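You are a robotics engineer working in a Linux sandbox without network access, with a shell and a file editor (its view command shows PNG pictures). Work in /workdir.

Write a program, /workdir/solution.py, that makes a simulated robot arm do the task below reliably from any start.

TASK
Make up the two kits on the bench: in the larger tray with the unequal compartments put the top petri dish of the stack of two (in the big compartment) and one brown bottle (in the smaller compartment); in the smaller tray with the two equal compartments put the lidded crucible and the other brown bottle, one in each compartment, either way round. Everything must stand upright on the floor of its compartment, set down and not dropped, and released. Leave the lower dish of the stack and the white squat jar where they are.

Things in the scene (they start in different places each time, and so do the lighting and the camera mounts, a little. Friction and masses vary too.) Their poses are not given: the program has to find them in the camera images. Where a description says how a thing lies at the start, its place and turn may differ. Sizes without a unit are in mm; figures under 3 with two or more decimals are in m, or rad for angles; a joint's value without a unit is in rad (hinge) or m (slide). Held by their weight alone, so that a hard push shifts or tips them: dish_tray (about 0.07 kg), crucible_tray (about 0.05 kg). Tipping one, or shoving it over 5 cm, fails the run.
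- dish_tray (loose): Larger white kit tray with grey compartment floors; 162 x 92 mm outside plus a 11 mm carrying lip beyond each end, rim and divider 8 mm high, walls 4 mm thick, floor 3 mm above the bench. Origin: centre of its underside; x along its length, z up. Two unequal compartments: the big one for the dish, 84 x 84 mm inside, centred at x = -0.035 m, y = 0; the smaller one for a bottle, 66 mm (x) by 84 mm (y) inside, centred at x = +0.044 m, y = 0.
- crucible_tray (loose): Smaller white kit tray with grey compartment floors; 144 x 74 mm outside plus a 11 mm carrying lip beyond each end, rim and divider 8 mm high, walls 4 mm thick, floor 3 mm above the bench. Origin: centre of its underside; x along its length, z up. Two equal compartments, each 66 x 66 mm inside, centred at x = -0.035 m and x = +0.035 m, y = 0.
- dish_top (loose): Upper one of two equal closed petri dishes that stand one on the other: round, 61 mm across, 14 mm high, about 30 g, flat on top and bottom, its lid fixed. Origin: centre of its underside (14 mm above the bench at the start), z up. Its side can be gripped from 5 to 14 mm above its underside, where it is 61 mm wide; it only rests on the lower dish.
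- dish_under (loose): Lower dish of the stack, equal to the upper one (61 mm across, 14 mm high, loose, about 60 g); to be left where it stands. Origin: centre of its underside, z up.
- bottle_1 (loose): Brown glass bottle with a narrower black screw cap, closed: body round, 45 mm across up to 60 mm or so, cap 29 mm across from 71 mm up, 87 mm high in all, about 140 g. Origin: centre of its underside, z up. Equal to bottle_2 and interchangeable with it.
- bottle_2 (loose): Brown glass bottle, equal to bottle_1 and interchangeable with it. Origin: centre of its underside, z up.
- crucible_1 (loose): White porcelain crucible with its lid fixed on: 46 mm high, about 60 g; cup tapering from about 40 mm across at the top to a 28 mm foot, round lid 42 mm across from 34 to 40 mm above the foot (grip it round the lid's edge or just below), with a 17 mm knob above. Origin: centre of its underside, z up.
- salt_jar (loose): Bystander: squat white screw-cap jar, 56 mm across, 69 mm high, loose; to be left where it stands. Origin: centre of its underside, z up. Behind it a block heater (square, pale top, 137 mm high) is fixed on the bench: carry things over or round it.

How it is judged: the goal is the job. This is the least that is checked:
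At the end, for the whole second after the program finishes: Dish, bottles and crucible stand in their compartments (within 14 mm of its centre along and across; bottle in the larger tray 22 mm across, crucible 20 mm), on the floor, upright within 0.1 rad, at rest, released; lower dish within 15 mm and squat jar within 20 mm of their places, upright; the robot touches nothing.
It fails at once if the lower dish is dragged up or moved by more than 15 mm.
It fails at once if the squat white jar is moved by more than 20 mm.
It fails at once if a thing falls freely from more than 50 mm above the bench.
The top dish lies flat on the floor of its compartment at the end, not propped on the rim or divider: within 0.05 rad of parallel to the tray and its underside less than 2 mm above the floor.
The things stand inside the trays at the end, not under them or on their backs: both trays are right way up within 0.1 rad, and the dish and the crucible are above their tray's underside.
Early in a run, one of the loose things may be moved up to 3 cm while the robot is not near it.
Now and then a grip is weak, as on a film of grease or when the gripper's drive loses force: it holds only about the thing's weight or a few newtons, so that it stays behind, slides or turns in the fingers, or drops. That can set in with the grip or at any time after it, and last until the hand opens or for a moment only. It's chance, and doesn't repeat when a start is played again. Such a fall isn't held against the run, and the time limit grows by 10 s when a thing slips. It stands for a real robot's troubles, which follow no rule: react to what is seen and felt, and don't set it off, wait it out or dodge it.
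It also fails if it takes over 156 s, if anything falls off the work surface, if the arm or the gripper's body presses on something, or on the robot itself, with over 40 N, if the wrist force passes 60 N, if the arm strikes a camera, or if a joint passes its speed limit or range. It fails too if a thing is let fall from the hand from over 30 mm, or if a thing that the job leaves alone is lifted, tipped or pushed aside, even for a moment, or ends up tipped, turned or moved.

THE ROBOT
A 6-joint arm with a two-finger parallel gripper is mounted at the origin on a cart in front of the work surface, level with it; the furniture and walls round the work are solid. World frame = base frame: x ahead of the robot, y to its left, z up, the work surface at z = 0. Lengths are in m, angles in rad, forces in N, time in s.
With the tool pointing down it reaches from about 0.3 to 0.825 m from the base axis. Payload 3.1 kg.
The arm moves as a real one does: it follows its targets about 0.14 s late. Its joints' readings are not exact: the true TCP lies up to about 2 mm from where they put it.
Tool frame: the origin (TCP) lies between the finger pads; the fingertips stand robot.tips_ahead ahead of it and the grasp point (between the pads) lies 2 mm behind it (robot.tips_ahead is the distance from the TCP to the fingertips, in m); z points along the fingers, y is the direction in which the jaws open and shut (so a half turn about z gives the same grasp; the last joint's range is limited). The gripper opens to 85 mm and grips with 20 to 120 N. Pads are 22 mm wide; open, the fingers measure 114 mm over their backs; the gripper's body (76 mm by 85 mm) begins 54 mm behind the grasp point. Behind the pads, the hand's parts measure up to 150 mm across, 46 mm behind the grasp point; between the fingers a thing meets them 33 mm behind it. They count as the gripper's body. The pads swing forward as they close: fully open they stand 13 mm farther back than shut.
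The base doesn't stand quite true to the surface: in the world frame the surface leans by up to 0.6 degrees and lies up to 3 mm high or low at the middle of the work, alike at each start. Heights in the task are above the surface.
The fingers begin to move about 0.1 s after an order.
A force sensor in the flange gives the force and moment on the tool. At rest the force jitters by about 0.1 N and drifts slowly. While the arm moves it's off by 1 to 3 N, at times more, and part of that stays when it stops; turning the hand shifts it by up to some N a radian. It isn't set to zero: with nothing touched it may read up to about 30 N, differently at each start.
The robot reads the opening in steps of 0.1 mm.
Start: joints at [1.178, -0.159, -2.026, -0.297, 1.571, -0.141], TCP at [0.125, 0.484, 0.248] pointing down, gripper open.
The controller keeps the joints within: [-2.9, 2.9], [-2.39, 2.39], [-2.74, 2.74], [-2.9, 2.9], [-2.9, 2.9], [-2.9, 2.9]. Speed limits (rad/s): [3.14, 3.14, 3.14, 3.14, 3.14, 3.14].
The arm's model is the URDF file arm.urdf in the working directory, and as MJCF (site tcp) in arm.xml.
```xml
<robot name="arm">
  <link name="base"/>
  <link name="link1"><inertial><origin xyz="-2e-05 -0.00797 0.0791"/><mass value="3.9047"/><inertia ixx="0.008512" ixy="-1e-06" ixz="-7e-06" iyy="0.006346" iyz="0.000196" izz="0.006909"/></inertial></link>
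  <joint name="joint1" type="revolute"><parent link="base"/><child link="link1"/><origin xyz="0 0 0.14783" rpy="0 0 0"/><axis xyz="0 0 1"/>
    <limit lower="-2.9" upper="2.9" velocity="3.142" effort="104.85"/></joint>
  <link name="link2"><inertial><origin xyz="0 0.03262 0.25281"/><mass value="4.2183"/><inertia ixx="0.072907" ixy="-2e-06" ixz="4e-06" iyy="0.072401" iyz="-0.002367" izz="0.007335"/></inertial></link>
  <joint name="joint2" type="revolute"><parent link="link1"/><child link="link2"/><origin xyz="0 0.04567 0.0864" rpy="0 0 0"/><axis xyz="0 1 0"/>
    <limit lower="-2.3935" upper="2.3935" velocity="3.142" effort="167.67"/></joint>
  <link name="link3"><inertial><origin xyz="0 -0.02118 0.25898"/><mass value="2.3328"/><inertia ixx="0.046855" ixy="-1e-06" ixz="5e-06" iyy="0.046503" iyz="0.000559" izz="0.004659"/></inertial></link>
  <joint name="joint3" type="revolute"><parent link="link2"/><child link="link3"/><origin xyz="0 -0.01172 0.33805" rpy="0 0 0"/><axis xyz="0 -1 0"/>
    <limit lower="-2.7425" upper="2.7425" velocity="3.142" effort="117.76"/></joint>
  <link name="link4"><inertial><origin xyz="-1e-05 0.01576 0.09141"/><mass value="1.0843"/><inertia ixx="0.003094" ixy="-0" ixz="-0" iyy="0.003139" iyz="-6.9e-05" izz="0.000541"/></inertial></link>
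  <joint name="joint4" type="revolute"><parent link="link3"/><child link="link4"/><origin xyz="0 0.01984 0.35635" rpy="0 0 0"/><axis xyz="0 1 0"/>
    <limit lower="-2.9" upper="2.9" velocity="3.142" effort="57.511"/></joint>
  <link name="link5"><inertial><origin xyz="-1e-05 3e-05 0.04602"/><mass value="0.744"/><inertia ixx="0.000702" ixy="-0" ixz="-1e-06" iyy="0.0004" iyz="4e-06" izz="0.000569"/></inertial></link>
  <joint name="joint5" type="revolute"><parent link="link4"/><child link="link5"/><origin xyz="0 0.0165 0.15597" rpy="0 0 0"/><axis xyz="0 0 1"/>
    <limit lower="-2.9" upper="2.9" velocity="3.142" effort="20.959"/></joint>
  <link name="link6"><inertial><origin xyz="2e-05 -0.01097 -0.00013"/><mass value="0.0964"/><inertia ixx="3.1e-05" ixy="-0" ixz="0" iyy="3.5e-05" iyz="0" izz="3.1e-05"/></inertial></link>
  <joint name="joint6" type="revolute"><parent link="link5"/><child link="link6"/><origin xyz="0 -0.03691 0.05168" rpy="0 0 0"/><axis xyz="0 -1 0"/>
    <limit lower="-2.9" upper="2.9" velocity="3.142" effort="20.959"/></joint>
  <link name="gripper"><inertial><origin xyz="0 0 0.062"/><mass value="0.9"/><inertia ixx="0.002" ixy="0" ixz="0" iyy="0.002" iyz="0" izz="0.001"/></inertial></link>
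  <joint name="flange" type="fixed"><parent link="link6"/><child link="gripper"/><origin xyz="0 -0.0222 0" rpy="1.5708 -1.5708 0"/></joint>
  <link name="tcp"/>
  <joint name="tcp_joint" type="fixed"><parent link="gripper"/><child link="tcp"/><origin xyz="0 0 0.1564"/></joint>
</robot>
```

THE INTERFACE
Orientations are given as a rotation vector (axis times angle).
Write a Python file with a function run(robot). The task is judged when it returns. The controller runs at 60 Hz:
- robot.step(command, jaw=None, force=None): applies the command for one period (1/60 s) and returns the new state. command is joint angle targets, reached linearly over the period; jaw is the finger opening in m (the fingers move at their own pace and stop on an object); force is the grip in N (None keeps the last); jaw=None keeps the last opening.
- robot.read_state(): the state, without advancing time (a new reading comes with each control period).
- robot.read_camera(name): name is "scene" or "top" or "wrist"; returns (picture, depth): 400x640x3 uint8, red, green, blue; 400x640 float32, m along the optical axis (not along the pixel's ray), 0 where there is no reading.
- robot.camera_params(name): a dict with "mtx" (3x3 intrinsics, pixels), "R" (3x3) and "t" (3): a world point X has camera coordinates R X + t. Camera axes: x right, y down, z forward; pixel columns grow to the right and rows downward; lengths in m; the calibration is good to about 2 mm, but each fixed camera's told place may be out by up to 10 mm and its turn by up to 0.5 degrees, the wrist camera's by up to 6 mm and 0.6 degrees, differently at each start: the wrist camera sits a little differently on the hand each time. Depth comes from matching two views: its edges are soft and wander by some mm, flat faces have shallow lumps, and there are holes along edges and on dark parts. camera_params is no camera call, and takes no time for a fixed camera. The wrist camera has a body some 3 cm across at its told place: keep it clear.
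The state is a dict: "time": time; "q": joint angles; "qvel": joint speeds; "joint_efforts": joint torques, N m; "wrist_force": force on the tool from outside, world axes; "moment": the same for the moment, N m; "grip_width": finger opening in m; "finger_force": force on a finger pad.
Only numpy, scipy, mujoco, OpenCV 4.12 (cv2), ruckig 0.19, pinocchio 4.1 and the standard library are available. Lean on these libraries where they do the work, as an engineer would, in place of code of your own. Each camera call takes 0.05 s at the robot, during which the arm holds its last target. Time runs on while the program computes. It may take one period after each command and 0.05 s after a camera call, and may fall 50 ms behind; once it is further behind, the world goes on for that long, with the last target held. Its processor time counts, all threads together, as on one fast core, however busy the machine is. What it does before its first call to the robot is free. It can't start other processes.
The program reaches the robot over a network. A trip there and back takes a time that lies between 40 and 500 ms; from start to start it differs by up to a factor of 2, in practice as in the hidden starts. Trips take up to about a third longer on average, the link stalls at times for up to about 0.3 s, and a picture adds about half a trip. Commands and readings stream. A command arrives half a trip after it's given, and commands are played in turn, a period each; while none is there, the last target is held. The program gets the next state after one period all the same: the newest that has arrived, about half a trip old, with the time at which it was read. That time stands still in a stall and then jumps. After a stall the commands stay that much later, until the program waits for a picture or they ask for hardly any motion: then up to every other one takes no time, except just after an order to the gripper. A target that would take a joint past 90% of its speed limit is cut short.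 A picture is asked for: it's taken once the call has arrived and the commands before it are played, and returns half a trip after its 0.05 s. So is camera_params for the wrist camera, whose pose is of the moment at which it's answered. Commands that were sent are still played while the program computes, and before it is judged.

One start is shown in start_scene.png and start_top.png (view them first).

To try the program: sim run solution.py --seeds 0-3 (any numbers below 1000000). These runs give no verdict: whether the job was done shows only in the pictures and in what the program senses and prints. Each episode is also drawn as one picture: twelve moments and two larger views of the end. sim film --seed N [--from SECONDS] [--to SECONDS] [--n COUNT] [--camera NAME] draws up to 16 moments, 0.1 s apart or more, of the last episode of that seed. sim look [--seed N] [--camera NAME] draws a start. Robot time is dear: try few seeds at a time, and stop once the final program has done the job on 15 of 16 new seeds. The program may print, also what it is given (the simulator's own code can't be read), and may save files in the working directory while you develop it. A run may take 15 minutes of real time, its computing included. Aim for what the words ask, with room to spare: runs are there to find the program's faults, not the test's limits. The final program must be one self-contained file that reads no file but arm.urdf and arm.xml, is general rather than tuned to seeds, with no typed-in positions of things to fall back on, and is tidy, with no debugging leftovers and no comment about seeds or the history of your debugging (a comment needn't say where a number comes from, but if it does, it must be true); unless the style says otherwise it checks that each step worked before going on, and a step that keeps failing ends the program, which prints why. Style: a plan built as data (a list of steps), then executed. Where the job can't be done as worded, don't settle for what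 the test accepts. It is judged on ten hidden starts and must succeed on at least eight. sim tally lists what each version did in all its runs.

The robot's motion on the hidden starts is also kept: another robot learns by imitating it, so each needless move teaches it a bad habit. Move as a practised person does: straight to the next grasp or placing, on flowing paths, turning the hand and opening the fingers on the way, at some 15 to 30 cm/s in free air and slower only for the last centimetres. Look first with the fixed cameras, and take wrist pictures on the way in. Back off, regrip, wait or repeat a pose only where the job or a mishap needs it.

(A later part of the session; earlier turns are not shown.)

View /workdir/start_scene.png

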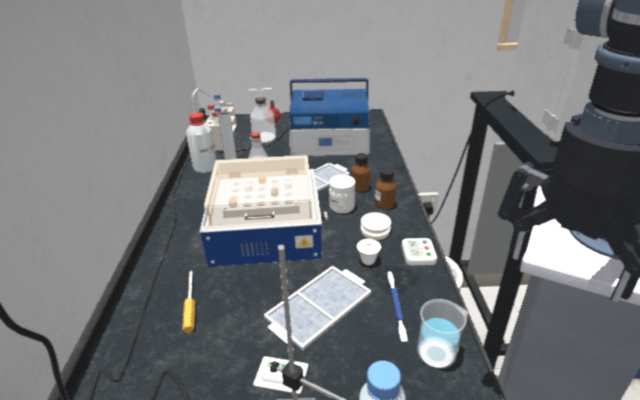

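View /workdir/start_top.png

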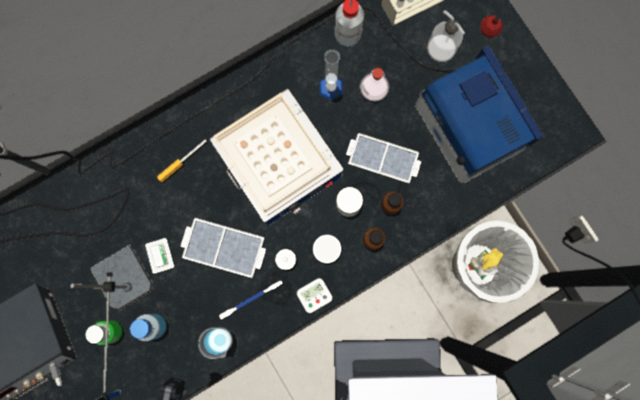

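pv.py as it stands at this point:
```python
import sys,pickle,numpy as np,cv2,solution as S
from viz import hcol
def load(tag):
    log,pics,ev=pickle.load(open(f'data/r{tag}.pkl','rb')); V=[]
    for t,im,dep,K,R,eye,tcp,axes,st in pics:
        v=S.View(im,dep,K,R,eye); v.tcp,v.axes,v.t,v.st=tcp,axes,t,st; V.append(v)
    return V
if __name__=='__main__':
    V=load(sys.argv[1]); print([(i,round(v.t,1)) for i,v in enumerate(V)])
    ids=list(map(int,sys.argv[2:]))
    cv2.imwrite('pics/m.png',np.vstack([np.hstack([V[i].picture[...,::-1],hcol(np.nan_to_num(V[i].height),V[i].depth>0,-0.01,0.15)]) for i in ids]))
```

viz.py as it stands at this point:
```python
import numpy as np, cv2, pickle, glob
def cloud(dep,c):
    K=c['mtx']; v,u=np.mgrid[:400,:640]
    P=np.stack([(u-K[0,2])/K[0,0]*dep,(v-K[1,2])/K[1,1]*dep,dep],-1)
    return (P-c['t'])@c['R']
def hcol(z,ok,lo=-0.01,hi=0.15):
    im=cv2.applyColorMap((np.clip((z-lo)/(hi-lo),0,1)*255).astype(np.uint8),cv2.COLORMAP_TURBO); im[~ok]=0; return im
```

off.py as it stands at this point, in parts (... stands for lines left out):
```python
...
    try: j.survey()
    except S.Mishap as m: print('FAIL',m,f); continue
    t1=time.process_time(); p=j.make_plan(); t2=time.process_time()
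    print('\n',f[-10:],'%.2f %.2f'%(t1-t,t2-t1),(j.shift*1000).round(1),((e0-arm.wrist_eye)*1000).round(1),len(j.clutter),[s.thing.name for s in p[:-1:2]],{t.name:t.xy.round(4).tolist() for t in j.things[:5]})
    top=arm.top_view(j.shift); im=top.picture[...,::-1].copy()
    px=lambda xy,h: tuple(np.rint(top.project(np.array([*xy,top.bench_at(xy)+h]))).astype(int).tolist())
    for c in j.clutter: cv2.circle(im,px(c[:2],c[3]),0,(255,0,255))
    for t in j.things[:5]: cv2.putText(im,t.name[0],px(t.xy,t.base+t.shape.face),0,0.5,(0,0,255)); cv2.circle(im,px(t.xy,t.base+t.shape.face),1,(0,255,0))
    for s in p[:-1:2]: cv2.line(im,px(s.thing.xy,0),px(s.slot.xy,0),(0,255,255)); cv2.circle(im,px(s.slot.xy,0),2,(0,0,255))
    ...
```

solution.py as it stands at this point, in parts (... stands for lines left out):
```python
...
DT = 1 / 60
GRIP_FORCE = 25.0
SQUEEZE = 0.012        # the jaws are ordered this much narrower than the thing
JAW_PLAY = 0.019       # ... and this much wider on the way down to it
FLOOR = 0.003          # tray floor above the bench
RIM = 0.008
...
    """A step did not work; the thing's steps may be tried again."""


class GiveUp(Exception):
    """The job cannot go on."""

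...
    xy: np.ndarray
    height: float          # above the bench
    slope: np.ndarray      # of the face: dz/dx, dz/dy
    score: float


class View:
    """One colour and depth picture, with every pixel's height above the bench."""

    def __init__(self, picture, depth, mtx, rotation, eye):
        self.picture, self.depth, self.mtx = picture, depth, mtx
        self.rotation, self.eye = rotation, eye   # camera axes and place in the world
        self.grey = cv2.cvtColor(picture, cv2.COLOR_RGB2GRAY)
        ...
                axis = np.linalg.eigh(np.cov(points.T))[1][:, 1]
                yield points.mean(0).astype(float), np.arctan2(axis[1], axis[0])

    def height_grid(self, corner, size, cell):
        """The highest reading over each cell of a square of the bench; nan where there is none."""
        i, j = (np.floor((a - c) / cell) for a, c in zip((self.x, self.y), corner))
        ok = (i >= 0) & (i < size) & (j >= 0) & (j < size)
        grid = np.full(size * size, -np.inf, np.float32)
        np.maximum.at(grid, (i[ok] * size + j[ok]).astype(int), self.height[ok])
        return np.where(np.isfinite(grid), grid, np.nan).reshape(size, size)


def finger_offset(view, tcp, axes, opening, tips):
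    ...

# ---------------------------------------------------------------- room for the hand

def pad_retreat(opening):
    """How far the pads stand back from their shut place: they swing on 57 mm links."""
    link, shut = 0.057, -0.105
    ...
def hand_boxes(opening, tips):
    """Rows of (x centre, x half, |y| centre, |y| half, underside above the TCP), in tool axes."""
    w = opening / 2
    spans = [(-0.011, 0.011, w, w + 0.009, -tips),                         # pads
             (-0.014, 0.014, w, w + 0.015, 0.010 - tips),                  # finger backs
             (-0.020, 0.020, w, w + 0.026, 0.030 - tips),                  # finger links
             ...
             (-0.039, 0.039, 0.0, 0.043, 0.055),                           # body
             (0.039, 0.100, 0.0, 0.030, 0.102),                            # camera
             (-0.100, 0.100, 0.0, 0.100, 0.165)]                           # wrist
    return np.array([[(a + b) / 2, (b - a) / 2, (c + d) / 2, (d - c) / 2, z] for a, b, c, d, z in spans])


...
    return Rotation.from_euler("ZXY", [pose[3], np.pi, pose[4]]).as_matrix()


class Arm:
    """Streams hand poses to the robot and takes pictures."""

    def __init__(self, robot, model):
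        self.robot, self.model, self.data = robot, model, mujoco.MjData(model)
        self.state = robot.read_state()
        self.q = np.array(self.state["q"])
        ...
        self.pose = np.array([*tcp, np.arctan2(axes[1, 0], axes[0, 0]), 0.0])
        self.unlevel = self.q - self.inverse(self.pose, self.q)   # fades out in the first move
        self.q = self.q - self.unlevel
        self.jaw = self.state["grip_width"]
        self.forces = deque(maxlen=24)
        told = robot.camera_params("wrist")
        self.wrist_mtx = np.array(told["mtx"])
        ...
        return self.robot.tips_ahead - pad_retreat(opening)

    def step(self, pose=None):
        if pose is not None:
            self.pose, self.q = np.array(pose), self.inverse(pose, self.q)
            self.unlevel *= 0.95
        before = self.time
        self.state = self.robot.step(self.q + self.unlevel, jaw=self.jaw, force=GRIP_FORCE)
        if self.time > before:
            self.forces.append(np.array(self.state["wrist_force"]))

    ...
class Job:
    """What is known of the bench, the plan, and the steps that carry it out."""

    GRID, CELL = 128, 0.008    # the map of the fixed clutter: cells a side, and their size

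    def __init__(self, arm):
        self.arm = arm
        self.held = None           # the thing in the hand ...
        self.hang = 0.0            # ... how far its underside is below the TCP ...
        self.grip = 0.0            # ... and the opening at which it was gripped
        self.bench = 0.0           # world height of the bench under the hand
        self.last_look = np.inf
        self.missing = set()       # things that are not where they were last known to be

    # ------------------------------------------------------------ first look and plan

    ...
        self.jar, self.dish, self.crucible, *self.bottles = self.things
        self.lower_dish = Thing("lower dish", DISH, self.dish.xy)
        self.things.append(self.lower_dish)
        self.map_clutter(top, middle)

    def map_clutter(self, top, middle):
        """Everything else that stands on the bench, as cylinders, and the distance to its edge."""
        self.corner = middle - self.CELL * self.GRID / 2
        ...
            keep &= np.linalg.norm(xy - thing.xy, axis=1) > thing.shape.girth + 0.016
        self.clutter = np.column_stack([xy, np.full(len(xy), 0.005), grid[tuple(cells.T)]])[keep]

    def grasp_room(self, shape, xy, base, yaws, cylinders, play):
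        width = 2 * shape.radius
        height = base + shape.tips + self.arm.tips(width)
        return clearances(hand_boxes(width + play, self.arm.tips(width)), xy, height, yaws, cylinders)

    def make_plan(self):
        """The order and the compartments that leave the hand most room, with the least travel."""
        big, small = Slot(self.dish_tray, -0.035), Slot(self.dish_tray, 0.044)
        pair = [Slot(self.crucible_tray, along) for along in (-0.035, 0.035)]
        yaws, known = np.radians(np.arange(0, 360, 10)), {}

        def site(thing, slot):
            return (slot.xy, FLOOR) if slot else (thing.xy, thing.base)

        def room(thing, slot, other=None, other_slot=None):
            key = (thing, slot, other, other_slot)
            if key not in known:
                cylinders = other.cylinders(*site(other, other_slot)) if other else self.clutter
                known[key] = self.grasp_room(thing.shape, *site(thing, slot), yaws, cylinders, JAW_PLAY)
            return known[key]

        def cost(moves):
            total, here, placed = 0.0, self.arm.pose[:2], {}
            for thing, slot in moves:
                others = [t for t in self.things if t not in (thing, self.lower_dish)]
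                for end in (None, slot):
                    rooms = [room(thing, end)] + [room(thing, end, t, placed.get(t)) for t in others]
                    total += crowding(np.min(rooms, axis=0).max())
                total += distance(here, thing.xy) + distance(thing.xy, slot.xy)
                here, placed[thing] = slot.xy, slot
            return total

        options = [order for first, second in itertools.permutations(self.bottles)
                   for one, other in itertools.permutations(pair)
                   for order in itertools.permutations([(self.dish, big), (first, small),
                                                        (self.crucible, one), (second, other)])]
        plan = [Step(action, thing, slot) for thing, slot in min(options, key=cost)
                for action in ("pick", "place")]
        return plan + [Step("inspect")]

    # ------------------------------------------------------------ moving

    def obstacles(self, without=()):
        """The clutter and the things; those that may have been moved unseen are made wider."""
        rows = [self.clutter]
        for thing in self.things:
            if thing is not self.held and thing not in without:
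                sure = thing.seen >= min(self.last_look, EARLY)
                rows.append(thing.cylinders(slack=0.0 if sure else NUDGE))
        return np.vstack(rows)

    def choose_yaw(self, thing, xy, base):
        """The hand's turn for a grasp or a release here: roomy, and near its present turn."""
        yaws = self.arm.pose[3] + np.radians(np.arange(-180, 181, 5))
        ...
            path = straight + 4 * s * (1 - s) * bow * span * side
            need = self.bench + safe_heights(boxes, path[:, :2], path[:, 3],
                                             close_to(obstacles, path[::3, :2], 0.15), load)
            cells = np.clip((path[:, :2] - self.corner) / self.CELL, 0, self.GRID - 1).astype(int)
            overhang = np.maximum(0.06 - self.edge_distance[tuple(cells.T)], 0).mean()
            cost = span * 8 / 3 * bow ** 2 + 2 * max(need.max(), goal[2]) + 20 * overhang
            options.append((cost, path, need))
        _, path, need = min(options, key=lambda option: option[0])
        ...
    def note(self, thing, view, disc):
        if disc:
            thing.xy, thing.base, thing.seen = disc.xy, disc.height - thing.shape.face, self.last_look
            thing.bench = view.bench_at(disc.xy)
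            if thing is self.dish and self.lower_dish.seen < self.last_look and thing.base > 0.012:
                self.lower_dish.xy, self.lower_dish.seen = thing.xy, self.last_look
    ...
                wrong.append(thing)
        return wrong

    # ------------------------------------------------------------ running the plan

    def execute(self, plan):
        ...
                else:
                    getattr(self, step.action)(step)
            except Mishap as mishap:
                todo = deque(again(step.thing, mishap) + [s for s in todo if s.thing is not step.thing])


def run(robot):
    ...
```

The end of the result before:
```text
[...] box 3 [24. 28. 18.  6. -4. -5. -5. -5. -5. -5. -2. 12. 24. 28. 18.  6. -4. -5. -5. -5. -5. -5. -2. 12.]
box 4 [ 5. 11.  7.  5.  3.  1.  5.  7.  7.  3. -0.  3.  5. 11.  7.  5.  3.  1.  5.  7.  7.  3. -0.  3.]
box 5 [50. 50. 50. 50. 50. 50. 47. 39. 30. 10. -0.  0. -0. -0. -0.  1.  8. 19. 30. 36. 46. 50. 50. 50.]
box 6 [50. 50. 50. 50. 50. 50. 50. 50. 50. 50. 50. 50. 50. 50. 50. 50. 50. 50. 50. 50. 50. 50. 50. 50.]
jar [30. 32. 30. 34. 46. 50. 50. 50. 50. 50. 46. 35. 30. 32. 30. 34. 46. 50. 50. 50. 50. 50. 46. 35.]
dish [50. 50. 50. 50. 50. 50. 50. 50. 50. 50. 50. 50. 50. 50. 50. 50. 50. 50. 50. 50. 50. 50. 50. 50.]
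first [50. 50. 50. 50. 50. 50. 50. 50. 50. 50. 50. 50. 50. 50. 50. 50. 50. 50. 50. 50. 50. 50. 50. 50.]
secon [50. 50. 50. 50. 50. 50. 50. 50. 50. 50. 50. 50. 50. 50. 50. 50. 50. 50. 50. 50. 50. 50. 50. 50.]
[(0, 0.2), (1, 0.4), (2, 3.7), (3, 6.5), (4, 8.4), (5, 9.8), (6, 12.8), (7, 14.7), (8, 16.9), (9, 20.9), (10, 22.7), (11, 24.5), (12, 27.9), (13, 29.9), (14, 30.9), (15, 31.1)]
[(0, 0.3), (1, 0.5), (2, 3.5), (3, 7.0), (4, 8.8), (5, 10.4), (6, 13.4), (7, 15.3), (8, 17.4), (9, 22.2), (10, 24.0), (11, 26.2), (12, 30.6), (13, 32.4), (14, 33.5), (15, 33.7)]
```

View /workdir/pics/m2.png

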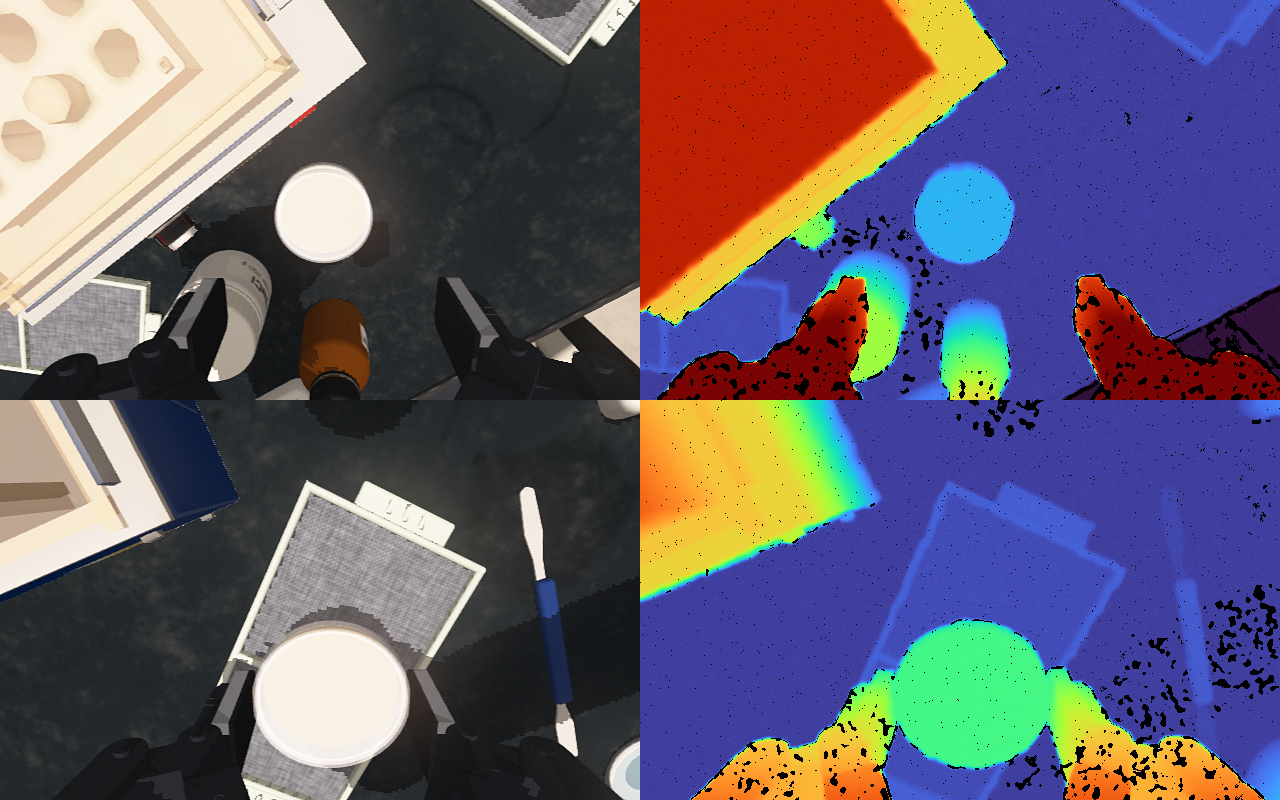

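```bash
cd /workdir; python - <<'E'
from off import *
from pv import load
np.set_printoptions(precision=1,suppress=True,linewidth=200)
for tag,i in (('266684366',8),('275519450',8),('275519450',2),('275519450',5),('275519450',6)):
    v=load(tag)[i]; w=v.st['grip_width']; T=(np.stack([v.x,v.y,v.z],-1)-v.tcp)@v.axes
    gy,gx=np.gradient(v.depth); ok=(v.depth>0)&(v.depth<0.15)&(np.hypot(gx,gy)<0.0012)&(cv2.erode((v.depth>0).astype(np.uint8),np.ones((3,3)))>0)
    T=T[ok]; tip=0.017-S.pad_retreat(w); T=T[(abs(T[:,0])<0.03)&(abs(T[:,1])>w/2-0.001)&(T[:,2]<tip)]
    print('w',round(w*1000),'tip',round(tip*1000,1))
    print([(int(z*1000),int(1000*(np.percentile(abs(Q[:,1]),99.5)-w/2)),int(1000*np.percentile(Q[:,0],99))) for z in np.arange(0.005,0.075,0.005) for Q in [T[abs(tip-T[:,2]-z)<0.0025]] if len(Q)>10])
# tracking
d=pickle.load(open(sorted(glob.glob('data/p*.pkl'))[0],'rb')); arm=S.Arm(Fake(d),M)
log,_,_=pickle.load(open('data/r266684366.pkl','rb')); q=arm.q; Q=[]
for p,j,s in log: q=arm.inverse(p,q); Q.append(q)
Q=np.array(Q); A=np.array([l[2]['q'] for l in log]); T=np.array([l[2]['time'] for l in log])
im=np.full((1200,1800,3),255,np.uint8)
sl=slice(150,1050)
for j in range(6):
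    best=min(range(8,30),key=lambda k:np.median(abs(A[k:,j]-Q[:-k,j])[abs(np.gradient(Q[:-k,j]))>1e-3]) if j!=4 else 0)
    if j==0: K=best
    e=np.r_[A[K:,j]-Q[:-K,j]]; v=np.gradient(Q[:-K,j])*60; print(j,best)
    for arr,col,k in ((e,(0,0,255),5000),(v,(255,0,0),150)):
        cv2.polylines(im,[np.c_[np.arange(900)*2,100+200*j-np.clip(arr[sl]*k,-95,95)].astype(np.int32)],False,col)
    cv2.line(im,(0,100+200*j),(1800,100+200*j),(150,150,150))
cv2.imwrite('pics/m.png',im)
E
```

View /workdir/pics/m.png

```text
w 80 tip 6.0
[(5, 5, 11), (10, 10, 11), (15, 71, 29), (20, 12, 11), (25, 11, 11), (30, 12, 11), (34, 6, 11), (40, 8, 12), (45, 24, 13), (49, 29, 13), (55, 30, 13), (60, 29, 13), (65, 0, 16)]
w 80 tip 6.0
[(5, 4, 10), (10, 11, 11), (15, 12, 11), (20, 12, 11), (25, 12, 11), (30, 12, 11), (34, 6, 11), (40, 7, 12), (45, 25, 13), (49, 29, 13), (55, 30, 13), (60, 30, 12), (65, 29, 16)]
w 61 tip 11.8
[(5, 5, 10), (10, 11, 11), (15, 11, 11), (20, 12, 11), (25, 12, 11), (30, 12, 11), (34, 6, 11), (40, 7, 12), (45, 24, 13), (49, 30, 13), (55, 30, 13), (60, 32, 13), (65, 32, 17), (70, 32, 17)]
w 48 tip 14.4
[(5, 5, 11), (10, 11, 11), (15, 12, 11), (20, 12, 11), (25, 12, 11), (30, 12, 11), (34, 5, 11), (40, 6, 12), (45, 24, 13), (49, 29, 13), (55, 31, 13), (60, 33, 12), (65, 35, 17), (70, 36, 17)]
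w 28 tip 16.8
[(10, 11, 11), (15, 12, 11), (20, 12, 11), (25, 12, 11), (30, 12, 11), (34, 6, 11), (40, 11, 12), (45, 24, 13), (49, 31, 13), (55, 33, 13), (60, 35, 12), (65, 38, 17), (70, 40, 17)]
0 14
1 14
2 15
3 14
4 8
5 14
```

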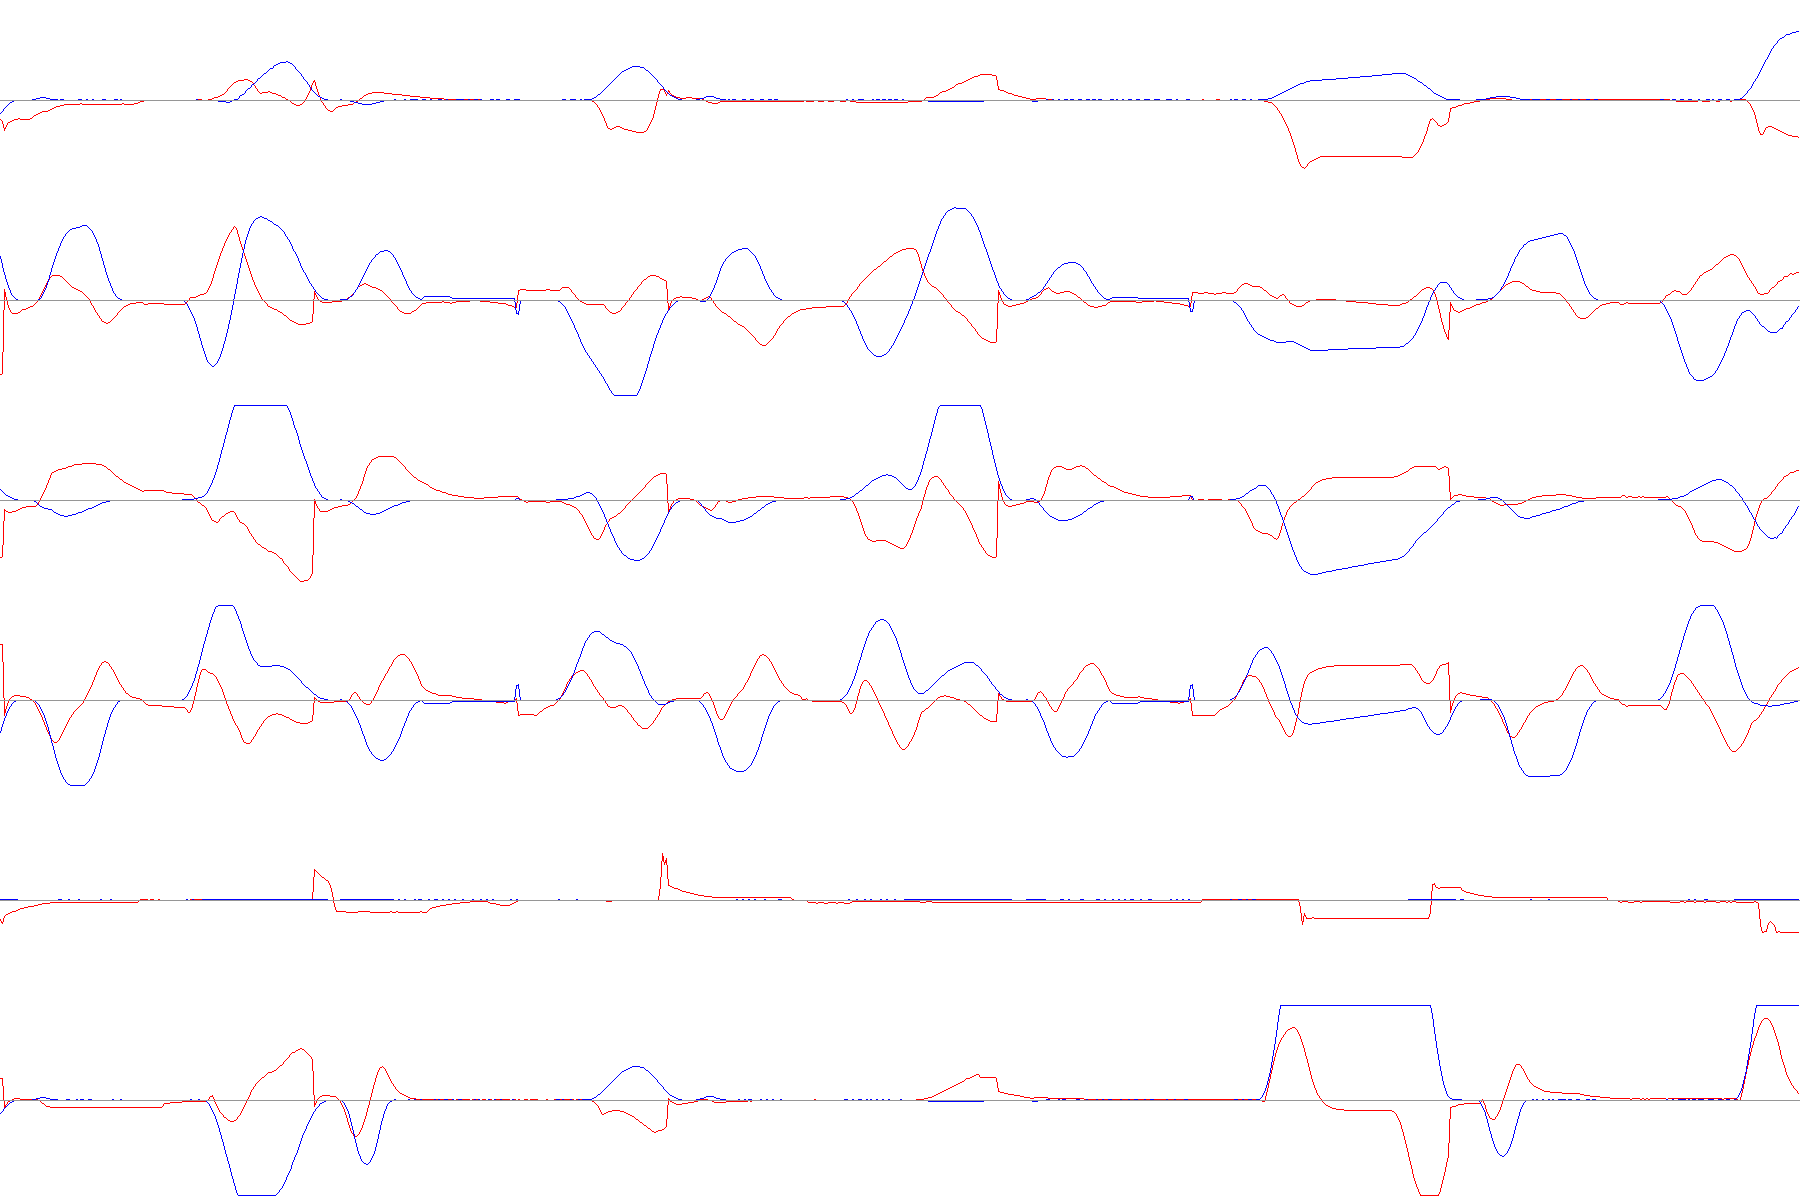

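```bash
cd /workdir; cat > ed.py <<'E'
s=open('/workdir/solution.py').read()
def rep(a,b):
    global s
    assert s.count(a)==1,(s.count(a),a); s=s.replace(a,b)
def between(a,b,new):
    global s
    i=s.index(a); j=s.index(b,i); s=s[:i]+new+s[j:]
def save(): open('/workdir/solution.py','w').write(s)
E
python - <<'E'
from ed import *
between("    spans = [(-0.011","    return np.array([[(a + b)",'''    spans = [(-0.011, 0.011, w, w + 0.008, -tips),                          # pads
             (-0.012, 0.012, w, w + 0.0145, 0.007 - tips),                  # finger backs
             (-0.014, 0.014, 0.0, w + 0.033, 0.040 - tips),                 # finger links
             (-0.020, 0.020, 0.0, max(w + 0.033, 0.064), 0.058 - tips),     # knuckles
             (-0.038, 0.038, 0.0, 0.043, 0.056),                            # body
             (0.038, 0.100, 0.0, 0.027, 0.104),                             # camera
             (-0.100, 0.100, 0.0, 0.100, 0.165)]                            # wrist
''')
rep("JAW_PLAY = 0.019 ","JAW_PLAY = 0.018 ")
rep('''class GiveUp(''','''class Blocked(Mishap):
    """A thing cannot be reached until others have been taken away."""


class GiveUp(''')
# friction feed-forward
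rep('''        if pose is not None:
            self.pose, self.q = np.array(pose), self.inverse(pose, self.q)
            self.unlevel *= 0.95
        before = self.time
        self.state = self.robot.step(self.q + self.unlevel, jaw=self.jaw, force=GRIP_FORCE)
''','''        last, before = self.q, self.time
        if pose is not None:
            self.pose, self.q = np.array(pose), self.inverse(pose, self.q)
            self.unlevel *= 0.95
        self.lead += 0.4 * (self.FRICTION_LAG * np.tanh((self.q - last) / DT / 0.03) - self.lead)
        self.state = self.robot.step(self.q + self.unlevel + self.lead, jaw=self.jaw, force=GRIP_FORCE)
''')
rep('''    """Streams hand poses to the robot and takes pictures."""
''','''    """Streams hand poses to the robot and takes pictures."""

    FRICTION_LAG = np.array([0.005, 0.0, 0.005, 0.001, 0.0, 0.0])   # moving joints are led by this
''')
rep('''        self.jaw = self.state["grip_width"]
''','''        self.lead = np.zeros(6)
        self.home = self.pose.copy()
        self.jaw = self.state["grip_width"]
''')
rep('''class Arm:''','''def turns_at(xy):
    """The yaws that the last joint's range allows at a place."""
    base_turn = np.arctan2(xy[1], xy[0]) - np.arcsin(0.0703 / np.linalg.norm(xy))
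    return base_turn + np.linspace(-2.8, 2.8, 65)


class Arm:''')
# clutter
rep('''    def height_grid(self, corner, size, cell):
        """The highest reading over each cell of a square of the bench; nan where there is none."""
        i, j = (np.floor((a - c) / cell) for a, c in zip((self.x, self.y), corner))
        ok = (i >= 0) & (i < size) & (j >= 0) & (j < size)
        grid = np.full(size * size, -np.inf, np.float32)
        np.maximum.at(grid, (i[ok] * size + j[ok]).astype(int), self.height[ok])
        return np.where(np.isfinite(grid), grid, np.nan).reshape(size, size)
''','')
rep('''def pad_retreat(''','''class Clutter:
    """A height map of what stands fixed on the bench, and of the distance to the bench's edge."""

    SIZE, CELL = 170, 0.006

    def __init__(self, top, middle, things, hand):
        self.corner = middle - self.CELL * self.SIZE / 2
        self.centres = self.corner + self.CELL * (np.indices((self.SIZE,) * 2).transpose(1, 2, 0) + 0.5)
        grid = self.highest(top.x, top.y, cv2.medianBlur(np.nan_to_num(top.height, nan=-1.0), 3))
        drop = cv2.morphologyEx((grid < -0.03).astype(np.uint8), cv2.MORPH_OPEN, np.ones((9, 9)))
        self.edge_distances = self.CELL * cv2.distanceTransform(1 - drop, cv2.DIST_L2, 3)
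        for xy, radius in [(hand, 0.13)] + [(t.xy, t.shape.girth + 0.016) for t in things]:
            grid[np.linalg.norm(self.centres - xy, axis=2) < radius] = 0
        self.grid = np.where(grid > 0.015, grid, 0)
        self.ceiling = cv2.dilate(self.grid, np.ones((5, 5)))
        self.update_cylinders()

    def highest(self, x, y, height):
        """The highest reading over each cell; -inf where there is none."""
        i, j = (np.floor((a - c) / self.CELL) for a, c in zip((x, y), self.corner))
        ok = (i >= 0) & (i < self.SIZE) & (j >= 0) & (j < self.SIZE) & np.isfinite(height)
        grid = np.full(self.SIZE ** 2, -np.inf, np.float32)
        np.maximum.at(grid, (i[ok] * self.SIZE + j[ok]).astype(int), height[ok])
        return grid.reshape(self.SIZE, self.SIZE)

    def sharpen(self, view):
        """Redraw the outlines that the top camera blurred from a wrist picture's firm readings."""
        firm = cv2.morphologyEx(view.depth, cv2.MORPH_GRADIENT, np.ones((3, 3))) < 0.008
        firm &= view.z < view.tcp[2] - 0.02
        firm |= (view.depth > 0) & (np.abs((view.x - view.tcp[0]) * view.axes[0, 0] +
                                           (view.y - view.tcp[1]) * view.axes[1, 0]) > 0.04)
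        seen = self.highest(*(a[::2, ::2][firm[::2, ::2]] for a in (view.x, view.y, view.height)))
        self.grid = np.where(np.isfinite(seen), np.clip(seen, 0, self.ceiling), self.grid)
        self.update_cylinders()

    def update_cylinders(self):
        outline = self.grid - cv2.erode(self.grid, np.ones((3, 3))) > 0.012
        keep = (self.grid > 0.015) & (outline | (np.indices(self.grid.shape) % 3 == 0).all(0))
        self.cylinders = np.column_stack([self.centres[keep], np.full(keep.sum(), 0.004), self.grid[keep]])

    def edge_distance(self, xy):
        cells = np.clip((xy - self.corner) / self.CELL, 0, self.SIZE - 1).astype(int)
        return self.edge_distances[tuple(cells.T)]


def pad_retreat(''')
between("    def map_clutter(","    def grasp_room","")
rep("        self.map_clutter(top, middle)\n","        self.clutter = Clutter(top, middle, self.things, arm.pose[:2])\n")
rep('''    GRID, CELL = 128, 0.008    # the map of the fixed clutter: cells a side, and their size

''','')
between("    def grasp_room","    def make_plan",'''    def grasp_room(self, shape, xy, base, yaws, cylinders):
        """For each yaw, the open hand's clearance when it stands round a thing at this place."""
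        width = 2 * shape.radius
        boxes = hand_boxes(width + JAW_PLAY, self.arm.tips(width + JAW_PLAY))
        return clearances(boxes, xy, base + shape.tips + self.arm.tips(width), yaws, cylinders)

''')
between("        yaws, known = np.radians","        options = [order",'''
        def site(thing, slot):
            return (slot.xy, FLOOR) if slot else (thing.xy, thing.base)

        @cache
        def room(thing, slot, other=None, other_slot=None):
            cylinders = other.cylinders(*site(other, other_slot)) if other else self.clutter.cylinders
            xy, base = site(thing, slot)
            return self.grasp_room(thing.shape, xy, base, turns_at(xy), cylinders)

        @cache
        def climb(thing, slot, other, other_slot):
            """The height of the other thing if it stands in the straight way to the slot."""
            xy, base = site(other, other_slot)
            gap = np.linalg.norm(np.linspace(thing.xy, slot.xy, 20) - xy, axis=1).min()
            return (base + other.shape.height) * (gap < thing.shape.girth + other.shape.girth + MARGIN)

        def cost(moves):
            total, here, placed = 0.0, self.arm.pose[:2], {}
            for thing, slot in moves:
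                others = [(t, placed.get(t)) for t in self.things if t not in (thing, self.lower_dish)]
                for end in (None, slot):
                    rooms = [room(thing, end)] + [room(thing, end, *other) for other in others]
                    total += crowding(np.min(rooms, axis=0).max())
                total += 3 * max(climb(thing, slot, *other) for other in others)
                total += distance(here, thing.xy) + distance(thing.xy, slot.xy)
                here, placed[thing] = slot.xy, slot
            return total

''')
rep("rows = [self.clutter]","rows = [self.clutter.cylinders]")
rep("def obstacles(self, without=()):","def obstacles(self):")
rep("if thing is not self.held and thing not in without:","if thing is not self.held:")
between("    def choose_yaw","    def route",'''    def choose_yaw(self, thing, xy, base, turn_cost):
        """The hand's yaw for a grasp or a release here, roomy and near its present one; and the room."""
        now, yaws = self.arm.pose[3], turns_at(xy)
        yaws = np.r_[np.clip(now, yaws[0], yaws[-1]), yaws]
        others = [t.cylinders() for t in self.things if t not in (thing, self.lower_dish)]
        room = self.grasp_room(thing.shape, xy, base, yaws, np.vstack([self.clutter.cylinders, *others]))
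        best = np.argmin(crowding(room) + turn_cost * np.abs(yaws - now))
        return yaws[best], room[best]

''')
rep('''            cells = np.clip((path[:, :2] - self.corner) / self.CELL, 0, self.GRID - 1).astype(int)
            overhang = np.maximum(0.06 - self.edge_distance[tuple(cells.T)], 0).mean()
''','''            overhang = np.maximum(0.06 - self.clutter.edge_distance(path[:, :2]), 0).mean()
''')
between("    def look(","    # ------------------------------------------------------------ running the plan",'''    def look(self, at=None, settle=0.1):
        """Take a wrist picture and bring what it shows up to date, above all the thing looked at."""
        self.arm.hold(settle)
        view = self.arm.wrist_view()
        self.bench, self.last_look = view.bench_at(view.tcp[:2]), self.arm.time
        self.clutter.sharpen(view)
        for thing in self.things:
            if thing in (self.held, self.lower_dish, *self.missing):
                continue
            if view.shows(thing.xy, thing.base + thing.shape.face):
                disc = view.find_top(thing.shape, thing.base, thing.xy, NUDGE + 0.012)
                if disc and (thing is at or disc.score > 0.6 or distance(disc.xy, thing.xy) > 0.012):
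                    self.note(thing, view, disc)
        return view

    def note(self, thing, view, disc):
        thing.xy, thing.base, thing.seen = disc.xy, disc.height - thing.shape.face, self.last_look
        thing.bench, thing.slope = view.bench_at(disc.xy), disc.tilt
        if thing is self.dish and not self.dish_taken:
            self.lower_dish.xy, self.lower_dish.seen = thing.xy, thing.seen
        self.missing.discard(thing)

    def just_seen(self, thing):
        return thing.seen >= self.last_look and thing not in self.missing

    def spot(self, thing):
        """Whether a wrist picture shows the thing standing near where it was last known to be."""
        view, shape = self.look(), thing.shape
        mask = np.ones(view.depth.shape, bool)
        for other in self.things:
            if other is not thing and other not in self.missing:
                on_other = np.hypot(view.x - other.xy[0], view.y - other.xy[1]) < other.shape.girth + 0.002
                mask &= ~(on_other & (view.height < other.base + other.shape.height + 0.003))
        discs = [view.find_disc(shape.radius, base + shape.face, thing.xy, 0.15, 0.007, 0.002, mask)
                 for base in ((0.003, 0.009, DISH.face) if thing is self.dish else (0.003,))]
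        disc = max(filter(None, discs), key=lambda d: d.score, default=None)
        if disc and disc.score > 0.6 and self.clutter.height_at(disc.xy) < disc.height - 0.01:
            self.note(thing, view, view.find_top(shape, disc.height - shape.face, disc.xy, 0.01) or disc)
        return self.just_seen(thing)

    def search(self, thing):
        """Look for a lost thing from where the hand is, then from higher up, then with the top camera."""
        arm = self.arm
        if self.spot(thing):
            return
        self.travel([*thing.xy, 0.22, arm.pose[3], 0], jaw=0.08)
        if self.spot(thing):
            return
        self.travel(arm.home)
        disc = arm.top_view(self.shift).find_from_afar(thing.shape, 0.0, thing.xy, 0.4,
                                                       [t for t in self.things if t is not thing])
        if disc is None or self.clutter.height_at(disc.xy) > 0:
            raise GiveUp(f"the {thing.name} is nowhere to be seen standing")
        thing.xy, thing.base = disc.xy, 0.0
        self.missing.discard(thing)

    # ------------------------------------------------------------ the steps

    def pick(self, step):
        arm, thing, shape = self.arm, step.thing, step.thing.shape
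        if self.held:
            return
        if thing in self.missing:
            self.search(thing)
        width = 2 * shape.radius
        if self.just_seen(thing) and distance(thing.xy, arm.pose[:2]) < 0.04:
            arm.move_jaws(width + JAW_PLAY)
        else:
            yaw, _ = self.choose_yaw(thing, thing.xy, thing.base, TURN_ON_THE_WAY)
            above = self.bench + thing.base + shape.height + HOVER_GAP + arm.tips(width + JAW_PLAY)
            self.travel([*thing.xy, above, yaw, 0], jaw=width + JAW_PLAY)
            self.look(at=thing)
        if not self.just_seen(thing):
            self.missing.add(thing)
            raise Mishap(f"the {thing.name} is not where it was")
        yaw, room = self.choose_yaw(thing, thing.xy, thing.base, TURN_ON_THE_SPOT)
        if room < -0.003:
            raise Blocked(f"there is no room for the hand round the {thing.name}")
        self.hang = shape.tips + arm.tips(width)
        self.travel([*thing.xy, thing.bench + thing.base + self.hang, yaw, 0], lift_goal=False)
        arm.hold(0.05)
        arm.move_jaws(width - SQUEEZE)
        self.grip = arm.state["grip_width"]
        if not -0.007 < self.grip - width < 0.003:
            arm.move_jaws(width + JAW_PLAY)
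            self.missing.add(thing)
            raise Mishap(f"the fingers did not close on the {thing.name}")
        self.held = thing
        self.dish_taken |= thing is self.dish

    def sight_slot(self, thing, slot):
        """From a picture of the load over its tray: the TCP place at which it stands in the slot."""
        view, tray, shape = self.look(), slot.tray, thing.shape
        top = view.find_load(shape, self.hang)
        if top is None or self.hand_is_empty():
            self.lose()
        score, xy, yaw = view.find_tray(tray, tray.xy, tray.yaw, NUDGE + 0.012)
        if score < 0.15:
            return None
        tray.xy, tray.yaw = xy, yaw
        self.hang = view.tcp[2] - (view.bench_at(top.xy) + top.height - shape.face)
        foot = top.xy + shape.face * top.tilt - view.tcp[:2]
        low_edge = shape.girth * np.linalg.norm(top.tilt)
        return np.r_[slot.xy - foot, view.bench_at(slot.xy) + FLOOR + self.hang + low_edge]

    def place(self, step):
        arm, thing, slot = self.arm, step.thing, step.slot
        yaw, _ = self.choose_yaw(thing, slot.xy, FLOOR, TURN_ON_THE_WAY)
        for height in (CARRY_HEIGHT, 2.5 * CARRY_HEIGHT):
            self.travel([*slot.xy, self.bench + height + self.hang, yaw, 0])
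            goal = self.sight_slot(thing, slot)
            if goal is not None:
                break
        else:
            raise Mishap(f"the {slot.tray.name} is not where it was")
        yaw, _ = self.choose_yaw(thing, goal[:2], FLOOR, TURN_ON_THE_SPOT)
        if yaw != arm.pose[3]:
            foot = Rotation.from_euler("z", yaw - arm.pose[3]).apply([*(slot.xy - goal[:2]), 0])
            goal[:2] = slot.xy - foot[:2]
        self.travel([*goal[:2], goal[2] + 0.002, yaw, 0], lift_goal=False)
        self.touch_down(goal[2])
        self.held, thing.xy, thing.base = None, slot.xy, FLOOR
        arm.move_jaws(self.grip + 0.013)
        self.look(at=thing, settle=0.0)
        if not self.just_seen(thing):
            self.missing.add(thing)
            raise Mishap(f"the {thing.name} does not stand in its compartment")
        if distance(thing.xy, slot.xy) > 0.009 or abs(thing.base - FLOOR) > 0.002:
            raise Mishap(f"the {thing.name} does not stand well in its compartment")

    def touch_down(self, expected):
        """Creep down until the floor is felt, or the fingers have slid past where it must be."""
        arm, deadline = self.arm, self.arm.time + 4.0
        while arm.time < deadline:
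            speed = 0.009 if arm.pose[2] > expected else 0.004 if arm.pose[2] > expected - 0.005 else 0.0
            arm.step(arm.pose - [0, 0, DT * speed, 0, 0])
            if self.hand_is_empty():
                self.lose()
            gap, push = arm.tcp[2] - expected, arm.force_change()[2]
            if push > 5 or (push > 1.4 and gap < 0.0015) or gap < -0.0025:
                break
        arm.step(np.r_[arm.pose[:2], arm.tcp[2], arm.pose[3:]])

    def inspect(self, plan):
        """Rise clear and look over both kits; returns the things that are out of place."""
        arm = self.arm
        self.travel(np.r_[arm.pose[:2], max(arm.pose[2] + 0.06, 0.15), arm.pose[3], 0])
        self.look()
        top, wrong = arm.top_view(self.shift), []
        for step in plan:
            if step.action != "place":
                continue
            thing, tray = step.thing, step.slot.tray
            off = distance(thing.xy, step.slot.xy)
            if not self.just_seen(thing) and distance(thing.xy, arm.pose[:2]) > 0.15:
                disc = top.find_from_afar(thing.shape, FLOOR, thing.xy, 0.04)
                score, xy, yaw = top.find_tray(tray, tray.xy, tray.yaw, 0.04)
                if disc and score > 0.17:    # the top camera is good to some 8 mm
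                    off = distance(disc.xy, xy + step.slot.along * heading(yaw)) - 0.008
            if off > 0.011:
                wrong.append(thing)
        return wrong

''')
rep('''    def edge_distance(self, xy):
        cells = np.clip((xy - self.corner) / self.CELL, 0, self.SIZE - 1).astype(int)
        return self.edge_distances[tuple(cells.T)]
''','''    def cells(self, xy):
        return tuple(np.clip((xy - self.corner) / self.CELL, 0, self.SIZE - 1).astype(int).T)

    def height_at(self, xy):
        return self.grid[self.cells(xy)]

    def edge_distance(self, xy):
        return self.edge_distances[self.cells(xy)]
''')
rep('''    score: float

''','''    score: float

    @property
    def tilt(self):
        """The slope, if it is more than noise or a domed lid would make it."""
        return self.slope * (np.linalg.norm(self.slope) > 0.13)

''')
rep("thing.bench, thing.slope = view.bench_at(disc.xy), disc.tilt","thing.bench = view.bench_at(disc.xy)")
rep("TRIES = 4\n","TURN_ON_THE_WAY = 0.08  # what turning the hand costs, in metres of travel a radian\nTURN_ON_THE_SPOT = 0.35\nTRIES = 4\n")
rep("        self.last_look = np.inf\n","        self.last_look = np.inf\n        self.dish_taken = False\n")
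rep('''                todo = deque(again(step.thing, mishap) + [s for s in todo if s.thing is not step.thing])
''','''                redo, rest = again(step.thing, mishap), [s for s in todo if s.thing is not step.thing]
                todo = deque(rest[:-1] + redo + rest[-1:] if isinstance(mishap, Blocked) else redo + rest)
''')
save()
E
sed -i 's/len(j.clutter)/len(j.clutter.cylinders)/; s/in j.clutter:/in j.clutter.cylinders:/' off.py
python off.py | grep pkl | cut -c1-130
python - <<'E'
from off import *
from pv import load
from viz import hcol
d=pickle.load(open(sorted(glob.glob('data/p*.pkl'))[0],'rb')); arm=S.Arm(Fake(d),M); j=S.Job(arm); j.survey(); V=load('266684366')
G=[j.clutter.grid.copy()]
for v in V[2:9]: t=time.process_time(); j.clutter.sharpen(v); print(time.process_time()-t)
G.append(j.clutter.grid.copy())
for v in V[9:15]: j.clutter.sharpen(v)
G.append(j.clutter.grid.copy())
cv2.imwrite('pics/m.png',np.hstack([cv2.resize(hcol(g,g>0,0,0.16)[::-1,::-1][30:140,30:140],None,fx=6,fy=6,interpolation=0) for g in G]))
E
```

View /workdir/pics/m.png

```text
 009402.pkl 0.21 0.03 [  7.7 -10.2] [-2.6 -3.1 -2. ] 2737 ['second bottle', 'crucible', 'dish', 'first bottle'] {'jar': [0.4547, 0
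 492940.pkl 0.20 0.03 [0.9 8.7] [-0.4  1.2 -2.4] 2800 ['dish', 'crucible', 'second bottle', 'first bottle'] {'jar': [0.3866, 0.133
 654668.pkl 0.25 0.03 [-6.1 -2.7] [-5.1  1.4 -0.1] 2812 ['first bottle', 'dish', 'second bottle', 'crucible'] {'jar': [0.5369, 0.1
T0.35 T0.44 T0.12 T0.11 T-0.07 T-0.07 T0.15 T0.44 T-0.06 0.79 0.87 None FAIL the crucible was not found data/p1799222357089914482.
 812038.pkl 0.21 0.03 [ 1.  -2.4] [3.2 2.3 2.7] 2838 ['second bottle', 'crucible', 'first bottle', 'dish'] {'jar': [0.515, 0.1575]
 702687.pkl 0.16 0.03 [ 9. -4.] [0.3 1.  4.2] 2928 ['crucible', 'second bottle', 'dish', 'first bottle'] {'jar': [0.479, 0.1708], 
0.004615551999999967
0.0034666210000000586
0.0030464009999999764
0.003055192000000151
0.0028617009999998277
0.002748371000000027
0.0028088809999999853
```

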